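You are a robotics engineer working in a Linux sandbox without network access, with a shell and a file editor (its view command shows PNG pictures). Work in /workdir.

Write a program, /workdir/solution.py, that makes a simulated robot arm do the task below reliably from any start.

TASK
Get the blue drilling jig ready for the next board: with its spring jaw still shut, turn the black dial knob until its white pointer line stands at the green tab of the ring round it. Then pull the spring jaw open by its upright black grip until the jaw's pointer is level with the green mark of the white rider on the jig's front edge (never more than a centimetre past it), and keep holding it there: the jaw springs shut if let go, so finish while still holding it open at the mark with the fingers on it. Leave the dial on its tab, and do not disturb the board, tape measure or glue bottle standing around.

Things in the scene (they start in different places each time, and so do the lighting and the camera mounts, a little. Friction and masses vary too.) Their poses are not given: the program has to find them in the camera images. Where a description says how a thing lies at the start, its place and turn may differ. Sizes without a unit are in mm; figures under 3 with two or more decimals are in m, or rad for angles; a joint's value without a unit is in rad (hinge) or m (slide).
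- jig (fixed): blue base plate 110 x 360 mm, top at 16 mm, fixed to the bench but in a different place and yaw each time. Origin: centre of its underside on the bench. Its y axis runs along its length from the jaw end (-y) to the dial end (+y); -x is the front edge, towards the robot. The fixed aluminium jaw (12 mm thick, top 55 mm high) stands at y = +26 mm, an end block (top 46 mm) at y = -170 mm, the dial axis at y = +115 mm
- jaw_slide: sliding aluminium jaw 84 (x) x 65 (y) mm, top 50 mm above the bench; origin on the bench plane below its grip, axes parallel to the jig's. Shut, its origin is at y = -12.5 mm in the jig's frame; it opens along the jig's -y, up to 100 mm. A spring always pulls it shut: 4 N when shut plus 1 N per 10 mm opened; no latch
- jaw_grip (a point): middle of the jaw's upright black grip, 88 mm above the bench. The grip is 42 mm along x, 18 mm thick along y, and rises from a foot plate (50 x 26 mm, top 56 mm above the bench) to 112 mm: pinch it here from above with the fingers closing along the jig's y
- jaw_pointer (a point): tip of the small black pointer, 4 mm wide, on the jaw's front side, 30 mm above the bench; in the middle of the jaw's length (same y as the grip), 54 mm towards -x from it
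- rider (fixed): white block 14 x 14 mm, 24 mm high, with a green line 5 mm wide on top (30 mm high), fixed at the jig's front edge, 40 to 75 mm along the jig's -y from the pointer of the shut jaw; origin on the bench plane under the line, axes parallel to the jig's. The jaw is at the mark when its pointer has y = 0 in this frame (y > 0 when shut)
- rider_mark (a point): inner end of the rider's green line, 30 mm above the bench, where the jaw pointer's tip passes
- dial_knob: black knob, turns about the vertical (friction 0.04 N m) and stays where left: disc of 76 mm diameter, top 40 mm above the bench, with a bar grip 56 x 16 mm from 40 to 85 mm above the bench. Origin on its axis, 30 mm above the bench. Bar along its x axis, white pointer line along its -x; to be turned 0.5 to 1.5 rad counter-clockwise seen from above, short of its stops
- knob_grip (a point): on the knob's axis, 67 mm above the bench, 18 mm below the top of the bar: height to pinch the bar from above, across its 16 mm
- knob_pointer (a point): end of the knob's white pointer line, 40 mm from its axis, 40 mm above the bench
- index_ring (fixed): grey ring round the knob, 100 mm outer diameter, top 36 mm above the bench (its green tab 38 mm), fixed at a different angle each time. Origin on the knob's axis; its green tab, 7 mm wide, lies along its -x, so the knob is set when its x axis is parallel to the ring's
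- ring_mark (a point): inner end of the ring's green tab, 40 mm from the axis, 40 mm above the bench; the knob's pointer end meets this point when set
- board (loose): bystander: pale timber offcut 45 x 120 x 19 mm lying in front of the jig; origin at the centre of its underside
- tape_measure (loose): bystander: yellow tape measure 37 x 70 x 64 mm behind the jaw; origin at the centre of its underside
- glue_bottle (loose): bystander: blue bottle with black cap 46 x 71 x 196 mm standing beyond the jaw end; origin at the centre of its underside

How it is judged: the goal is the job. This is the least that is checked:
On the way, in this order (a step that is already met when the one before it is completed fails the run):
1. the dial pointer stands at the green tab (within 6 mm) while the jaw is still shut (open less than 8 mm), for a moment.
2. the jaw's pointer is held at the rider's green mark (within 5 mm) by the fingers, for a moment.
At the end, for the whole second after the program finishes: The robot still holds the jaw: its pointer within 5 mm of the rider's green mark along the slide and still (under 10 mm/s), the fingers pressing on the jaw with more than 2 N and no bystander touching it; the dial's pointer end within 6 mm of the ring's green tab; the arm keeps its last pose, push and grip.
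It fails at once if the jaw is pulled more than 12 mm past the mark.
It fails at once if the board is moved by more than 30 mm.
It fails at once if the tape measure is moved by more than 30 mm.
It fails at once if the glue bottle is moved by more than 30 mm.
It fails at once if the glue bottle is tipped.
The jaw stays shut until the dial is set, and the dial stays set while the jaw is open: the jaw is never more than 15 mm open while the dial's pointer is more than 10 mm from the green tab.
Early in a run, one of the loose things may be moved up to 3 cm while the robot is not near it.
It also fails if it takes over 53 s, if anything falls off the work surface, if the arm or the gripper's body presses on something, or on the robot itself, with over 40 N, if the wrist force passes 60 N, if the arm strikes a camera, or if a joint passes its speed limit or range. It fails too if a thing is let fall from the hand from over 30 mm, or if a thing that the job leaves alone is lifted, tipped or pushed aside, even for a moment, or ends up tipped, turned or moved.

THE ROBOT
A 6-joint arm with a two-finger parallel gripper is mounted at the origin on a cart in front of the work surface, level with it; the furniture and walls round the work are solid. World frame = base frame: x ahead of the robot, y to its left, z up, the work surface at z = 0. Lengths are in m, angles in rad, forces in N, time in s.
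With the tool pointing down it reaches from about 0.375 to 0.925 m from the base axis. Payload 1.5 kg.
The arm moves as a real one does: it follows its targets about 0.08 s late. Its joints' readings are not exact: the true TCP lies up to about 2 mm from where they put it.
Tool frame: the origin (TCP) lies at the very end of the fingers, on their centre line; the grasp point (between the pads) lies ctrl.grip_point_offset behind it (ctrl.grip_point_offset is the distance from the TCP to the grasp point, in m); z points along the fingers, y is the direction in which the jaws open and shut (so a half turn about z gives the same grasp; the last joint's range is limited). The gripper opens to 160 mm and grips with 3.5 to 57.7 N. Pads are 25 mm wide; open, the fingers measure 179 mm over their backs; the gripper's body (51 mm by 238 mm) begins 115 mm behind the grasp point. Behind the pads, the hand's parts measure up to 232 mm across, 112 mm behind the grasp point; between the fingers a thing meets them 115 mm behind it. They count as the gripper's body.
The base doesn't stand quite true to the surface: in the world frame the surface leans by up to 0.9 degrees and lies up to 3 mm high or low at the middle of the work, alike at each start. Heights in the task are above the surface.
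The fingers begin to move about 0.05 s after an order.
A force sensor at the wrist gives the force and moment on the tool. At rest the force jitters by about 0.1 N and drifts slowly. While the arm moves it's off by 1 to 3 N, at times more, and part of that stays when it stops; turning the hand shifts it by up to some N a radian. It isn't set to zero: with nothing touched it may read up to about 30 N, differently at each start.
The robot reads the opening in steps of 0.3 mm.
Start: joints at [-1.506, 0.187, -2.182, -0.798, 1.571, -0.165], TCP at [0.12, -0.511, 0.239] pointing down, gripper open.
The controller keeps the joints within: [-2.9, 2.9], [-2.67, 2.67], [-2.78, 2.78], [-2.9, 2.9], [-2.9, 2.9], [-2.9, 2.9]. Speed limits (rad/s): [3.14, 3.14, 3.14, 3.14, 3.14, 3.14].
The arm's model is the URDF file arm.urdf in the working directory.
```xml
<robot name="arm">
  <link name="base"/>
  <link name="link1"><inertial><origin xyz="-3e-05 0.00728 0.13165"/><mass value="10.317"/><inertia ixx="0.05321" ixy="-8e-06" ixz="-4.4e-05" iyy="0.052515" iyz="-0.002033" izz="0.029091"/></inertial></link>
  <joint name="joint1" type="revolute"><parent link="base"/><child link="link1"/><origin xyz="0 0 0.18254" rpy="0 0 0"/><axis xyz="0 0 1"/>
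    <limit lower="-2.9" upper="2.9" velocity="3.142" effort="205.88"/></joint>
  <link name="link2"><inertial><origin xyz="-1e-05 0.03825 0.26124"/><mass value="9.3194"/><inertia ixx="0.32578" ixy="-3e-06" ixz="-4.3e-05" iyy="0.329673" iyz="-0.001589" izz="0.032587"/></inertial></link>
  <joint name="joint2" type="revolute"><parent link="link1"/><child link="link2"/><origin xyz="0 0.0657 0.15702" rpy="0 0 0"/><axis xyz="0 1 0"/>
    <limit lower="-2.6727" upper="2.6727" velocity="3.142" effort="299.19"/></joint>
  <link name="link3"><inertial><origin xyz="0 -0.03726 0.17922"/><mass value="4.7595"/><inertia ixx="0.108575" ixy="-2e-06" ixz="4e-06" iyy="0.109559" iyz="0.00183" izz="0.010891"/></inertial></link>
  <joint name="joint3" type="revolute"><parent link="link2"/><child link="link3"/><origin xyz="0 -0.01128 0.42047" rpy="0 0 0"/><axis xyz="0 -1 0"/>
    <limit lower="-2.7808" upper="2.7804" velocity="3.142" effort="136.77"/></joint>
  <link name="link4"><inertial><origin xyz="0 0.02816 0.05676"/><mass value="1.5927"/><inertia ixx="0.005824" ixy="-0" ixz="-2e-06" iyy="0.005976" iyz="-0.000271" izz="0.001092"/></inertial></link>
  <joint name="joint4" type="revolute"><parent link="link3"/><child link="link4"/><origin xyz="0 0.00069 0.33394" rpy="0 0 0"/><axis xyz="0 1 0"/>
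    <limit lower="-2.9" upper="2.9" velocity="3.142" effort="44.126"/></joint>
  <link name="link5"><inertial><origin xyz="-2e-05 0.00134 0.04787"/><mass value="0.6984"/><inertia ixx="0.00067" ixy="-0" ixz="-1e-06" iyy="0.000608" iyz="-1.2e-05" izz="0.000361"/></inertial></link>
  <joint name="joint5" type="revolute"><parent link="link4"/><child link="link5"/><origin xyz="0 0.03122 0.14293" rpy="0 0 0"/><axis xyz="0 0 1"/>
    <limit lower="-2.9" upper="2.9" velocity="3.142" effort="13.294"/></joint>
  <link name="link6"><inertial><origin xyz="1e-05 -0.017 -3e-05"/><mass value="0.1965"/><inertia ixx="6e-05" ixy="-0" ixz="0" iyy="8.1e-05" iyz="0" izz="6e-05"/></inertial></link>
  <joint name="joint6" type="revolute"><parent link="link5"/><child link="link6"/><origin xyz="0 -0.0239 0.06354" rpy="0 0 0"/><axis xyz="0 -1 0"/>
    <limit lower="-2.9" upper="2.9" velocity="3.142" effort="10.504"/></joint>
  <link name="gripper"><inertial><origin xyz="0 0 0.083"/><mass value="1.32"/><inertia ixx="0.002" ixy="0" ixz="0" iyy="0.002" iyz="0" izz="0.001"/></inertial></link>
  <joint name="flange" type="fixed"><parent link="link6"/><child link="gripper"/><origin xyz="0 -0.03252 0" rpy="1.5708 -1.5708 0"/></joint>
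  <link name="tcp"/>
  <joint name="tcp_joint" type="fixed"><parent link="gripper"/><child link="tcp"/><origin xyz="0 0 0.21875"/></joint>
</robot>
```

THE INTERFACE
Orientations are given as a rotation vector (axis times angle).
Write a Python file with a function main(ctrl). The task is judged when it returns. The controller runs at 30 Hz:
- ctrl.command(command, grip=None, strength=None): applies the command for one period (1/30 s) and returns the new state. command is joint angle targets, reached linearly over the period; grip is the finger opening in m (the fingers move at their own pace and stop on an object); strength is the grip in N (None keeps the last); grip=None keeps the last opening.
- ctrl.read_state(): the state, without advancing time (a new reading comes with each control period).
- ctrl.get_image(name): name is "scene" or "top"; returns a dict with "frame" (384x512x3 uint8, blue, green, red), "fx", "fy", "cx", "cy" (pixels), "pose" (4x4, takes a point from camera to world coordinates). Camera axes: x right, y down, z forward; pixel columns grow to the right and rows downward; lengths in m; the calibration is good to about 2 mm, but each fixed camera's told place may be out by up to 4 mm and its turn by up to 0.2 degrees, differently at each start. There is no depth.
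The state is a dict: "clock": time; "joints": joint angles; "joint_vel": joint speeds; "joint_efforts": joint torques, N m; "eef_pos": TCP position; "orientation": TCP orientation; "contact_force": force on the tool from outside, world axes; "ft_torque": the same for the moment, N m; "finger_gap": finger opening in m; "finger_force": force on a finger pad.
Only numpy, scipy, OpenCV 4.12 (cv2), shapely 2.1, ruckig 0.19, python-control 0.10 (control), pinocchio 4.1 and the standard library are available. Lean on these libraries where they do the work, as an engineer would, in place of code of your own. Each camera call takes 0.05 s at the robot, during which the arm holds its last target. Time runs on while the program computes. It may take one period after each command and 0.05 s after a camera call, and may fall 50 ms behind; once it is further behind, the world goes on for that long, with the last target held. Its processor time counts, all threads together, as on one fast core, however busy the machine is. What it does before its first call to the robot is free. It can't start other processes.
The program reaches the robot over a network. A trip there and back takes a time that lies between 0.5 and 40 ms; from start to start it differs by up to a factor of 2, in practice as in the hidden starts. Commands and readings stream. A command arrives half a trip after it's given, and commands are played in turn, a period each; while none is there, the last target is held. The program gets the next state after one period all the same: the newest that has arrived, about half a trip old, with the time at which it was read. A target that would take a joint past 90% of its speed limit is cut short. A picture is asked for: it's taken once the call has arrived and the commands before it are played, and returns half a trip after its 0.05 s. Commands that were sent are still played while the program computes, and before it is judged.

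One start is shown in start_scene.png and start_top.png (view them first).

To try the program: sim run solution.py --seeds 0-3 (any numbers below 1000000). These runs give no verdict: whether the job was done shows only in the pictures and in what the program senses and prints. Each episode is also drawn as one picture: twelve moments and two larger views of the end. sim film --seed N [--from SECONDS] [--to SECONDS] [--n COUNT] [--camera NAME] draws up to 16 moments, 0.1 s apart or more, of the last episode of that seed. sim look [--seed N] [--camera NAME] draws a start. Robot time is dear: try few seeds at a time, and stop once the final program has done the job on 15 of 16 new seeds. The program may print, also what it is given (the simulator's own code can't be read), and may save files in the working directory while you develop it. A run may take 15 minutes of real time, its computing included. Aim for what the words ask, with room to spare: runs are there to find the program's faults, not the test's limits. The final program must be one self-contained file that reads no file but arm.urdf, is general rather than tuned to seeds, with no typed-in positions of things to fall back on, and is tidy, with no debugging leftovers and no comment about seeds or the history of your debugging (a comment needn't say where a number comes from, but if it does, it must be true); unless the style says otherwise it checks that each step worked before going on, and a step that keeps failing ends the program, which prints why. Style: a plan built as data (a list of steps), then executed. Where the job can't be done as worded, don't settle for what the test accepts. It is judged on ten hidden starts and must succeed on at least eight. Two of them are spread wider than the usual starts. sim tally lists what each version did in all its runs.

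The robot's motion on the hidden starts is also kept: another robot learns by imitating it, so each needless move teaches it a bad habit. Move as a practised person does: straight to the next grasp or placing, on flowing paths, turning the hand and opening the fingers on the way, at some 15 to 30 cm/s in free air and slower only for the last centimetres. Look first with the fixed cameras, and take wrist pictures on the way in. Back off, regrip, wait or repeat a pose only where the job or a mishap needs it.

View /workdir/start_scene.png

View /workdir/start_top.png

```bash
cd /workdir; ls -la; sim --help; sim run --help; sim look --help; nproc; python -V
```

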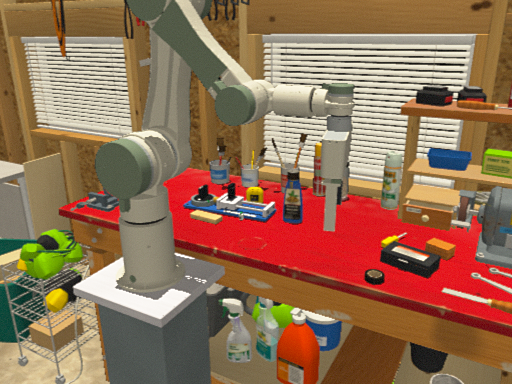

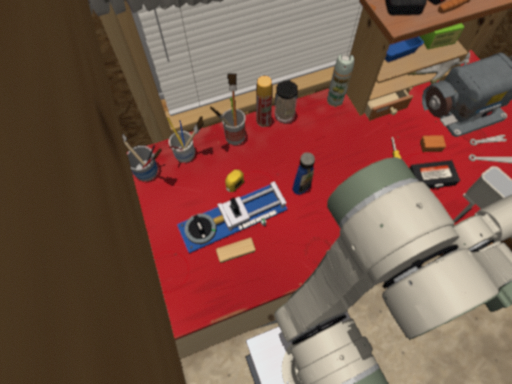

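```text
total 656
drwxr-xr-x  3 agent agent   4096 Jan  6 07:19 .
drwxr-xr-x 23 root  root    4096 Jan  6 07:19 ..
-rw-r--r--  1 agent agent   3054 Jan  1  1970 arm.urdf
drwxr-xr-x  2 agent agent   4096 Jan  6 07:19 pics
-rw-r--r--  1 agent agent 370457 Jan  1  1970 start_scene.png
-rw-r--r--  1 agent agent 281467 Jan  1  1970 start_top.png
usage: sim [-h] {run,look,film,tally} ...

positional arguments:
  {run,look,film,tally}

options:
  -h, --help            show this help message and exit
usage: sim run [-h] [--seeds SEEDS] [--film] program

positional arguments:
  program

options:
  -h, --help     show this help message and exit
  --seeds SEEDS
  --film
usage: sim look [-h] [--seed SEED] [--camera CAMERA]

options:
  -h, --help       show this help message and exit
  --seed SEED
  --camera CAMERA
4
Python 3.13.15
```

```bash
cd /workdir; mkdir -p dev; cat > dev/grab.py <<'E'
import numpy as np, pickle, time, os
def main(ctrl):
    s=ctrl.read_state(); print(s, ctrl.grip_point_offset)
    d={}
    for n in ("top","scene"):
        d[n]=[ctrl.get_image(n) for _ in range(3)]
        im=d[n][0]; print(n,{k:v for k,v in im.items() if k!='frame'})
    print(ctrl.read_state()['clock'])
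    k=len([f for f in os.listdir('dev') if f.startswith('g_')])
    pickle.dump(d,open('dev/g_%03d_%d.pkl'%(k,os.getpid()),'wb'))
E
sim run dev/grab.py --seeds 0-1; ls dev pics; sim look --seed 2 --camera top; sim tally
```

```text
seed 0: ran (1.75 s)
  peaks (forces smoothed over 0.04 s; joint_speed as a share of its limit): {'wrist_N': 0.14, 'joint_speed': 0.0}
  printed:
    {'clock': 0.0, 'joints': array([-1.50612012,  0.18706416, -2.18968824, -0.79193392,  1.57094568,
           -0.1652078 ]), 'joint_vel': array([ 2.84871552e-04,  1.47749956e-04, -1.64983162e-03,  6.98185450e-04,
           -1.14912969e-03,  3.62293969e-05]), 'joint_efforts': array([-3.16696722e-01, -3.45943695e+01,  1.96991146e+01, -5.00292855e+00,
           -3.71323087e-02,  4.10771640e-03]), 'eef_pos': array([ 0.11928266, -0.50536284,  0.23372131]), 'orientation': array([-2.45330282,  1.94546366,  0.01454975]), 'contact_force': array([  4.776751  ,   9.25715294, -15.51059391]), 'ft_torque': array([ 0.31474441, -0.01616706,  0.08809417]), 'finger_force': 0.0, 'finger_gap': 0.159929} 0.0115
    top {'fx': 400.33368243180786, 'fy': 400.33368243180786, 'cx': 258.4375743725208, 'cy': 192.70238705049687, 'pose': array([[-0.38571653, -0.82513155,  0.41277195,  0.00701787],
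           [-0.9226154 ,  0.34587847, -0.17073052,  0.19152024],
           [-0.00189379, -0.44668334, -0.89469012,  1.25478687],
           [ 0.        ,  0.        ,  0.        ,  1.        ]])}
    scene {'fx': 455.9157124372403, 'fy': 455.9157124372403, 'cx': 253.14460492795968, 'cy': 188.40438655786883, 'pose': array([[ 0.48006773, -0.31231694,  0.81975185, -0.86793186],
           [-0.87688661, -0.14465089,  0.45841683, -0.84342969],
           [-0.0245935 , -0.93890055, -0.34330877,  0.65907927],
           [ 0.        ,  0.        ,  0.        ,  1.        ]])}
    0.4417
seed 1: ran (1.73 s)
  peaks (forces smoothed over 0.04 s; joint_speed as a share of its limit): {'wrist_N': 0.14, 'joint_speed': 0.0}
  printed:
    {'clock': 0.0, 'joints': array([-1.5061161 ,  0.18706784, -2.18969384, -0.79193792,  1.57094681,
           -0.16519718]), 'joint_vel': array([-0.00040944,  0.00063719, -0.00150175,  0.00107427,  0.00078292,
            0.00091229]), 'joint_efforts': array([-3.13555903e-01, -3.46133620e+01,  1.97062830e+01, -5.00077762e+00,
           -2.11273921e-02,  1.18018649e-02]), 'eef_pos': array([ 0.11928486, -0.50536017,  0.2337178 ]), 'orientation': array([-2.45329276,  1.9454689 ,  0.01455407]), 'contact_force': array([ 1.39960587, -8.77075772, -3.99814981]), 'ft_torque': array([ 0.02697239, -0.00598452,  0.03402721]), 'finger_force': 0.0, 'finger_gap': 0.159929} 0.0115
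    top {'fx': 400.33368243180786, 'fy': 400.33368243180786, 'cx': 258.4375743725208, 'cy': 192.70238705049687, 'pose': array([[-0.4425283 , -0.80704209,  0.39096261,  0.0092985 ],
           [-0.89662775,  0.40553206, -0.17777073,  0.18007661],
           [-0.01507941, -0.4292165 , -0.90307575,  1.25190765],
           [ 0.        ,  0.        ,  0.        ,  1.        ]])}
    scene {'fx': 455.9157124372403, 'fy': 455.9157124372403, 'cx': 253.14460492795968, 'cy': 188.40438655786883, 'pose': array([[ 4.88719365e-01, -2.98361501e-01,  8.19837665e-01,
            -8.52675898e-01],
           [-8.72440534e-01, -1.68154376e-01,  4.58880834e-01,
            -8.25632167e-01],
           [ 9.46916858e-04, -9.39523560e-01, -3.42482967e-01,
             6.63838969e-01],
           [ 0.00000000e+00,  0.00000000e+00,  0.00000000e+00,
             1.00000000e+00]])}
    0.425
2 run
dev:
g_000_926.pkl
g_001_923.pkl
grab.py

pics:
picture: /workdir/pics/look_1.png
version 1, dev/grab.py: 2 runs, on seeds 0-1; peak wrist force 0 N, highest fall 0 mm, largest shift of a thing to be left alone 0 mm
The program as it stands hasn't run.
```

```bash
cd /workdir; cat > dev/v.py <<'E'
import pickle,glob,cv2,numpy as np
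rows=[]
for f in sorted(glob.glob('dev/g_*.pkl')):
    d=pickle.load(open(f,'rb'))
    row=[]
    for n in ('top','scene'):
        im=d[n][0]; P=np.linalg.inv(im['pose']); p=P@[0.62,0.12,0.03,1]
        u=int(im['fx']*p[0]/p[2]+im['cx']); v=int(im['fy']*p[1]/p[2]+im['cy'])
        print(u,v,p[2]/im['fx'], np.std(d[n][0]['frame'].astype(float)-d[n][1]['frame'])/1.414)
        row.append(cv2.resize(im['frame'][v-55:v+55,u-80:u+80],None,fx=6,fy=6,interpolation=cv2.INTER_NEAREST))
    rows.append(np.hstack(row))
cv2.imwrite('dev/v.png',np.vstack(rows))
E
python dev/v.py
```

View /workdir/dev/v.png

View /workdir/pics/look_1.png

```text
199 194 0.0033794720302941727 1.1974656462081577
227 187 0.004076119000895122 2.818641561094614
208 197 0.0033997569728517994 1.206592564723337
225 185 0.004117769273748937 2.5625763079514745
```

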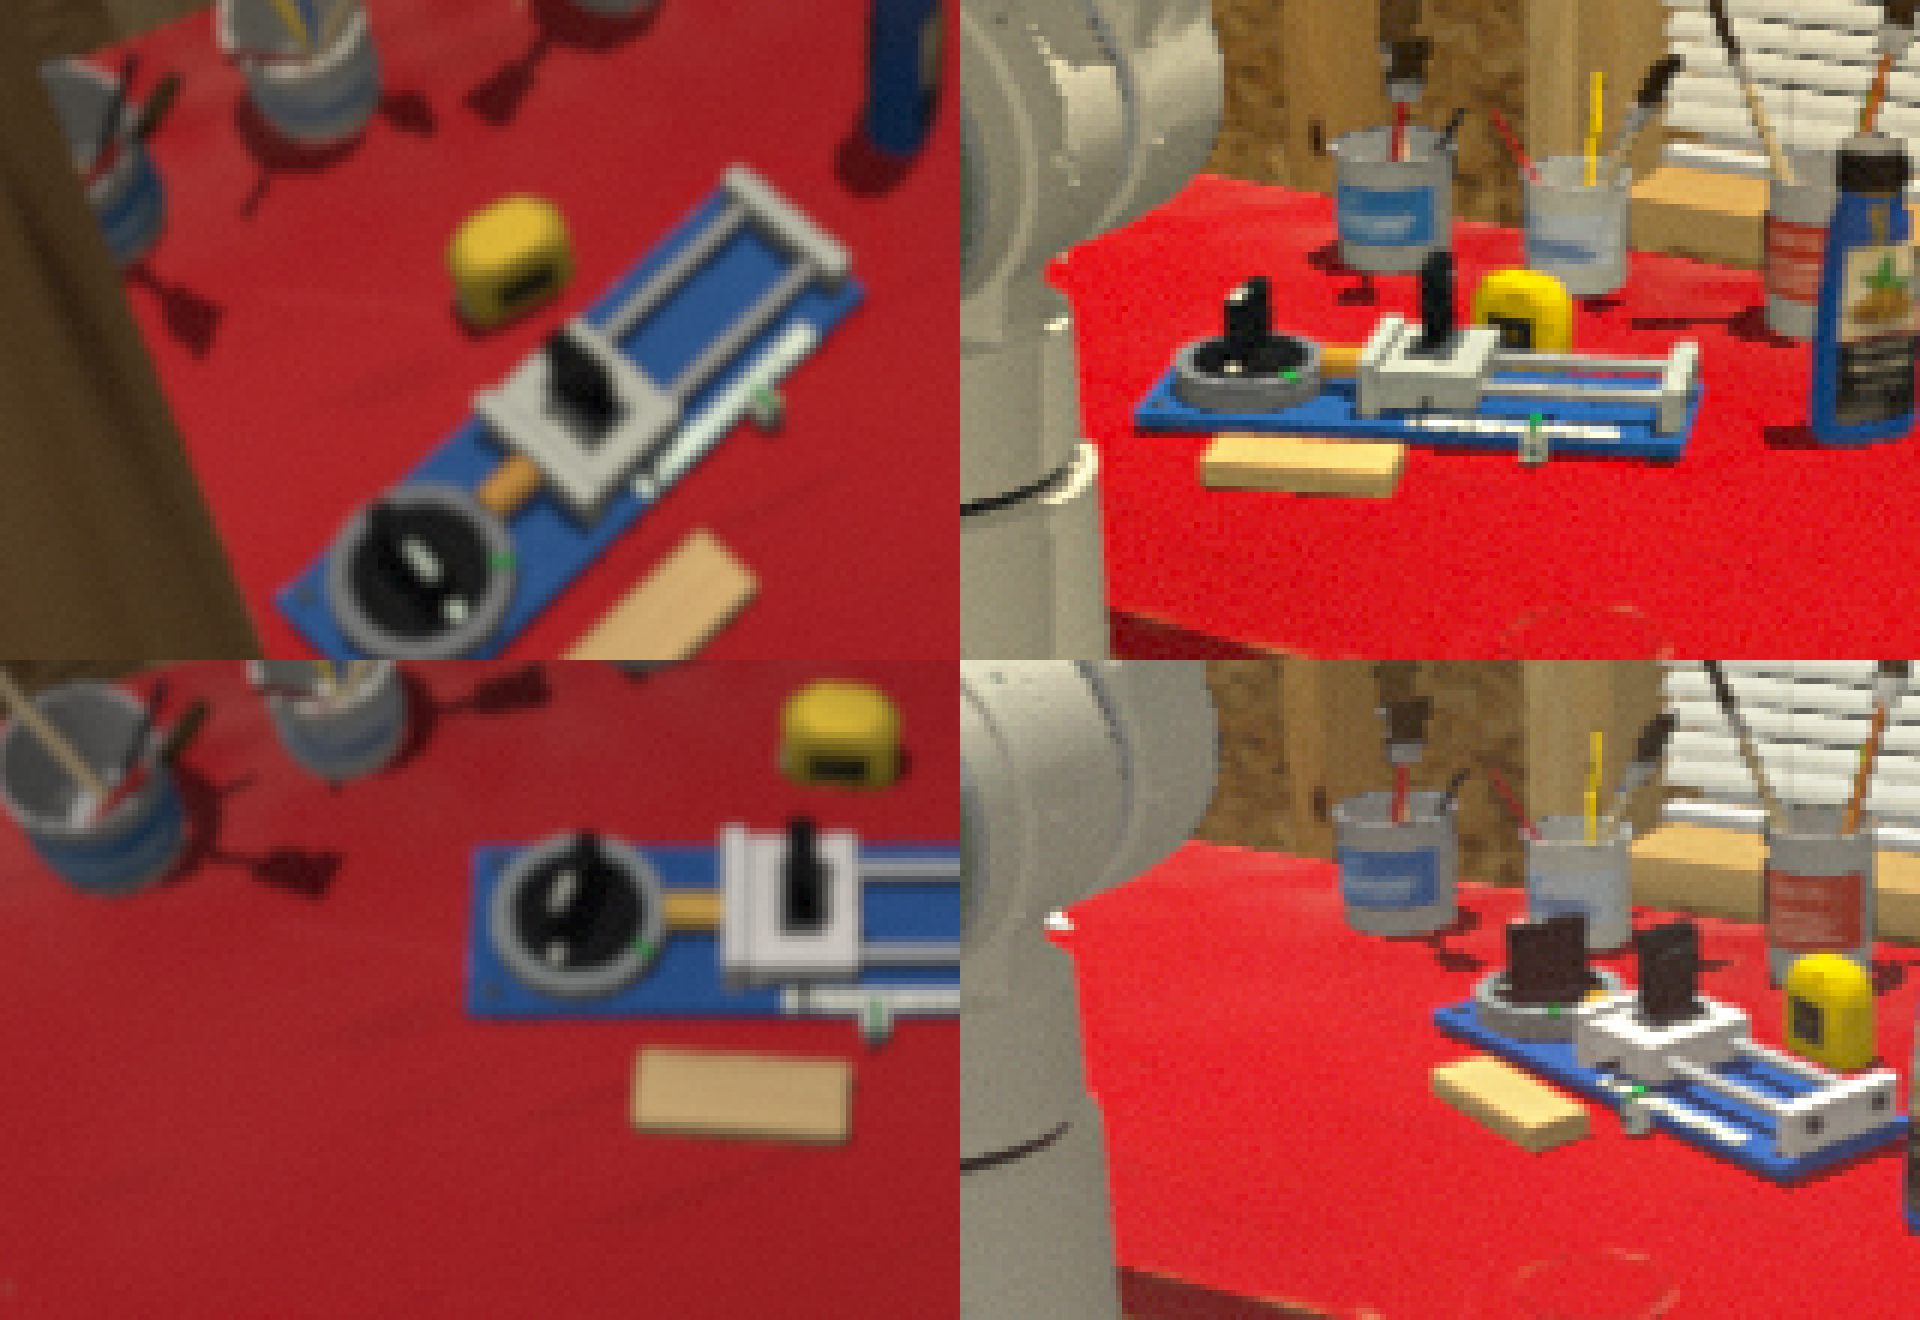

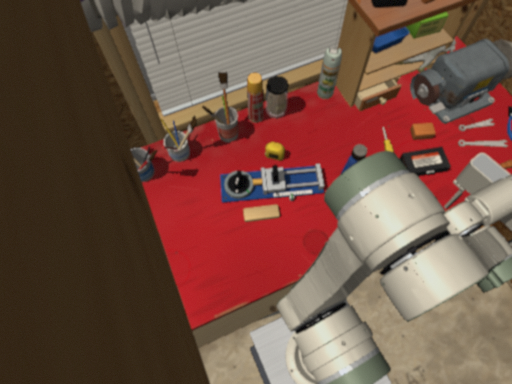

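```bash
cd /workdir; for s in $(seq 3 18); do p=$(sim look --seed $s --camera top | awk '{print $2}'); cp $p dev/look_top_$s.png; p=$(sim look --seed $s --camera scene | awk '{print $2}'); cp $p dev/look_scene_$s.png; done; python - <<'E'
import cv2,numpy as np
for n,sl in (('top',np.s_[110:300,130:390]),('scene',np.s_[120:270,130:390])):
    ims=[cv2.resize(cv2.imread(f'dev/look_{n}_{s}.png')[sl],None,fx=1.9,fy=1.9,interpolation=cv2.INTER_CUBIC) for s in range(3,19)]
    cv2.imwrite(f'dev/m_{n}.png',np.vstack([np.hstack(ims[i:i+4]) for i in range(0,16,4)]))
E
```

View /workdir/dev/m_top.png

View /workdir/dev/m_scene.png

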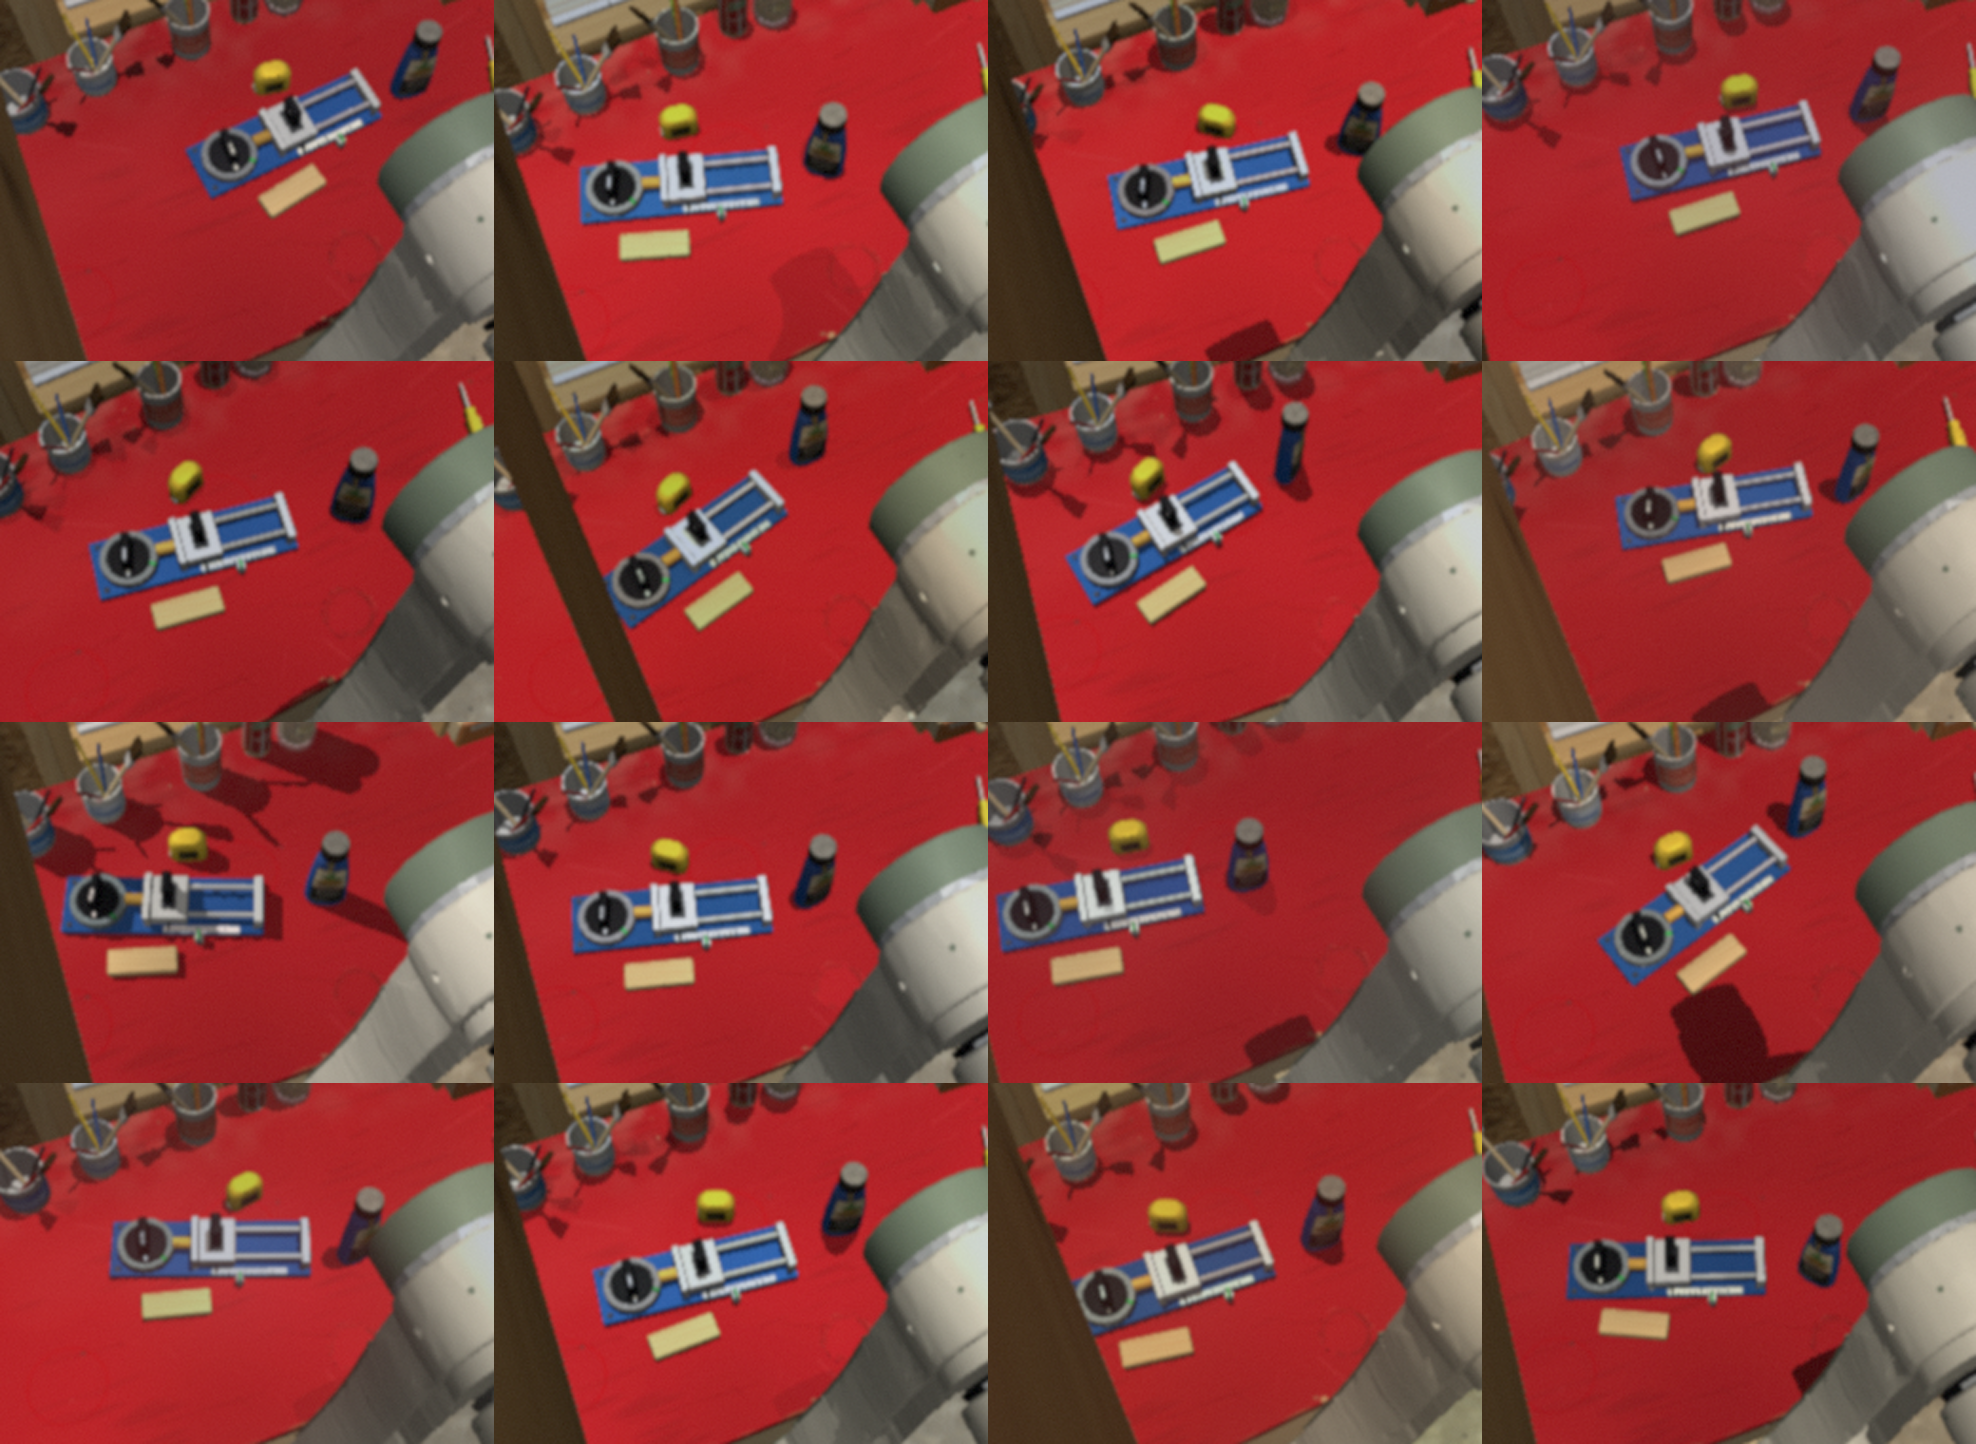

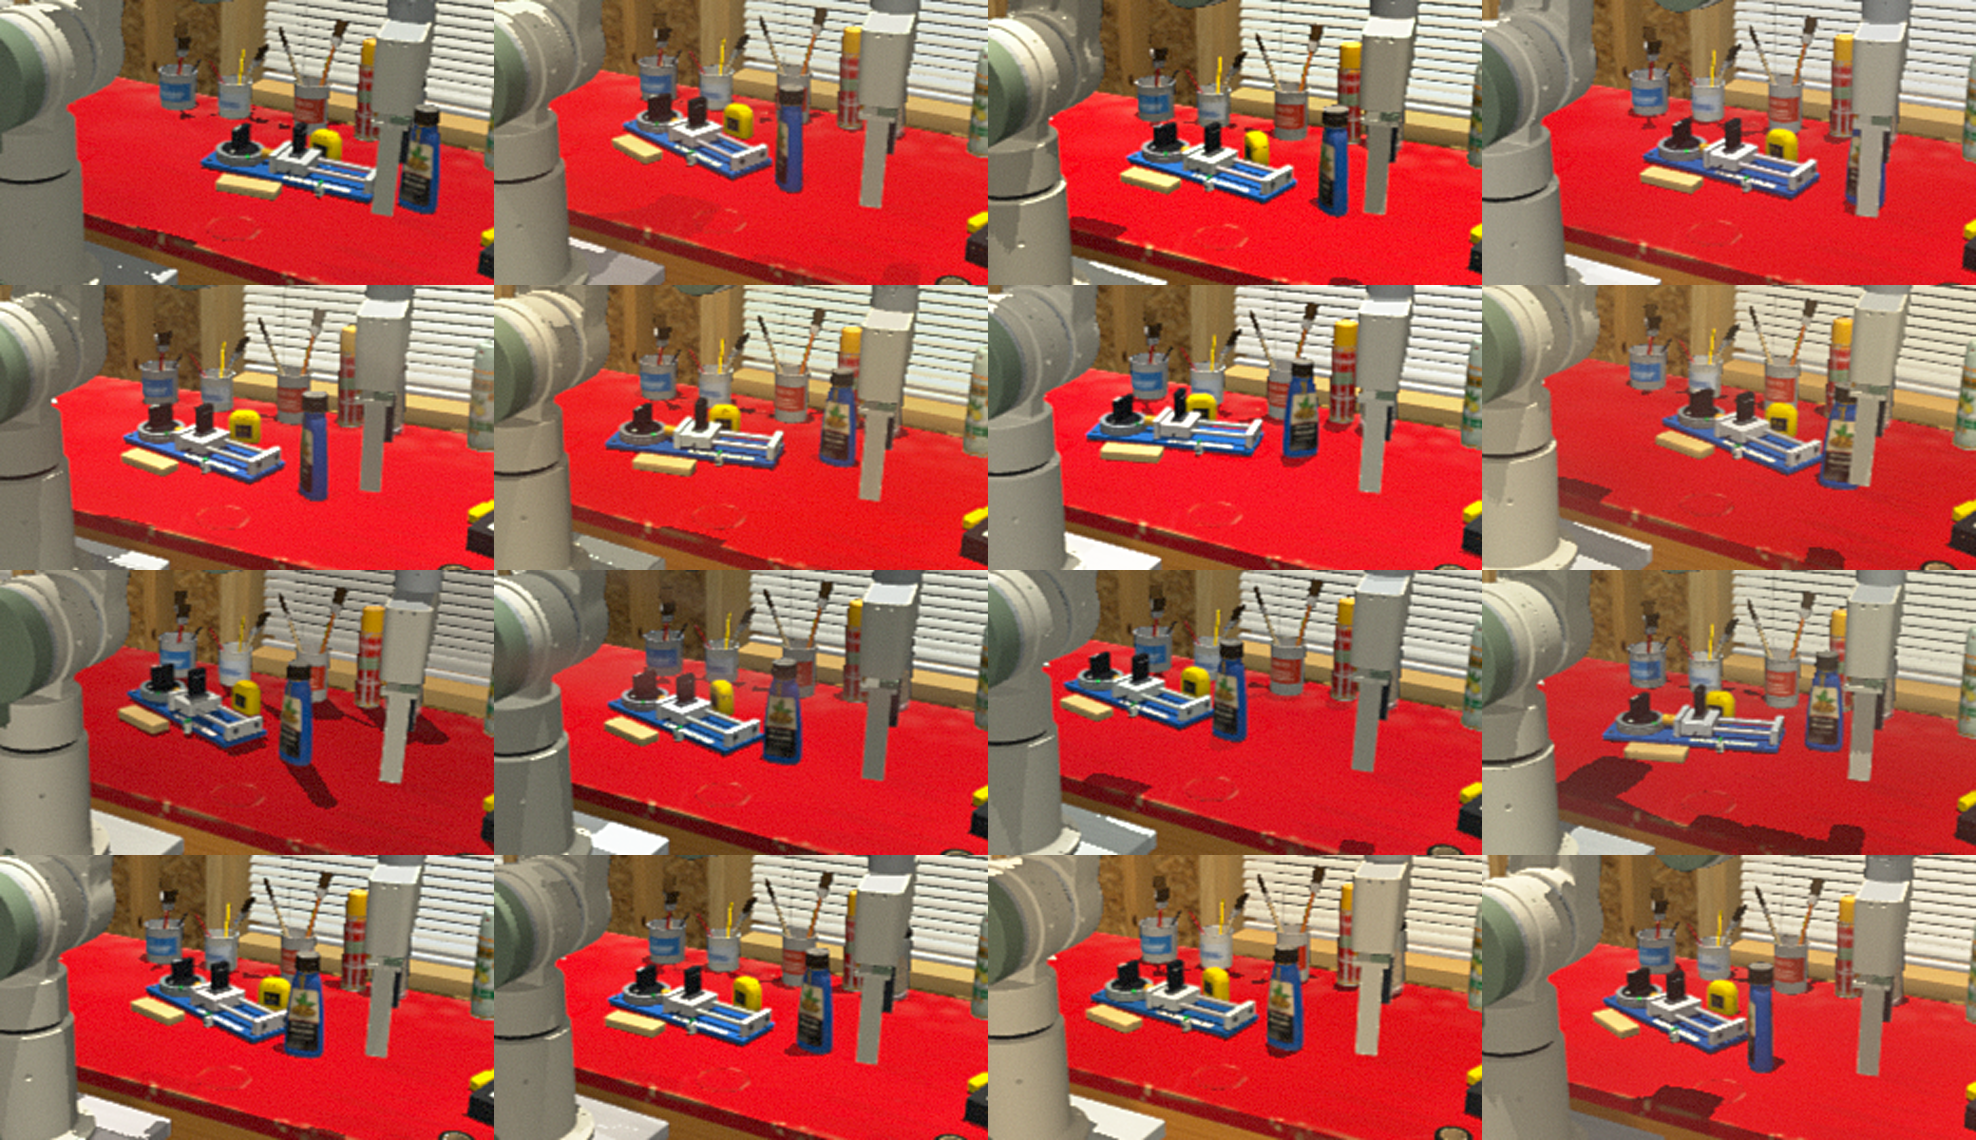

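```bash
cd /workdir; cat > dev/grab.py <<'E'
import pickle
def main(ctrl):
    d={n:[ctrl.get_image(n) for _ in range(2)] for n in ("top","scene")}
    tag='%06d'%int(abs(d['top'][0]['pose'][1,3])*1e6)
    print(tag)
    pickle.dump(d,open('dev/g_%s.pkl'%tag,'wb'))
E
sim run dev/grab.py --seeds 3,6,8,10,11,13,14,15,17 | grep -v peaks; sim film --help; sim film --seed 14 --n 1; sim look --seed 1 --camera foo
```

```text
seed 3: ran (1.58 s)
  printed:
    172943
seed 6: ran (1.62 s)
  printed:
    159880
seed 8: ran (1.59 s)
  printed:
    186517
seed 10: ran (1.58 s)
  printed:
    176570
seed 11: ran (1.57 s)
  printed:
    177685
seed 13: ran (1.59 s)
  printed:
    164380
seed 14: ran (1.6 s)
  printed:
    173129
seed 15: ran (1.61 s)
  printed:
    163785
seed 17: ran (1.57 s)
  printed:
    186395
9 run
usage: sim film [-h] [--seed SEED] [--from START] [--to STOP] [--n N]
                [--camera CAMERA]

options:
  -h, --help       show this help message and exit
  --seed SEED
  --from START
  --to STOP
  --n N
  --camera CAMERA
picture: /workdir/pics/part_0_14.png
refused: cameras: scene, top
```

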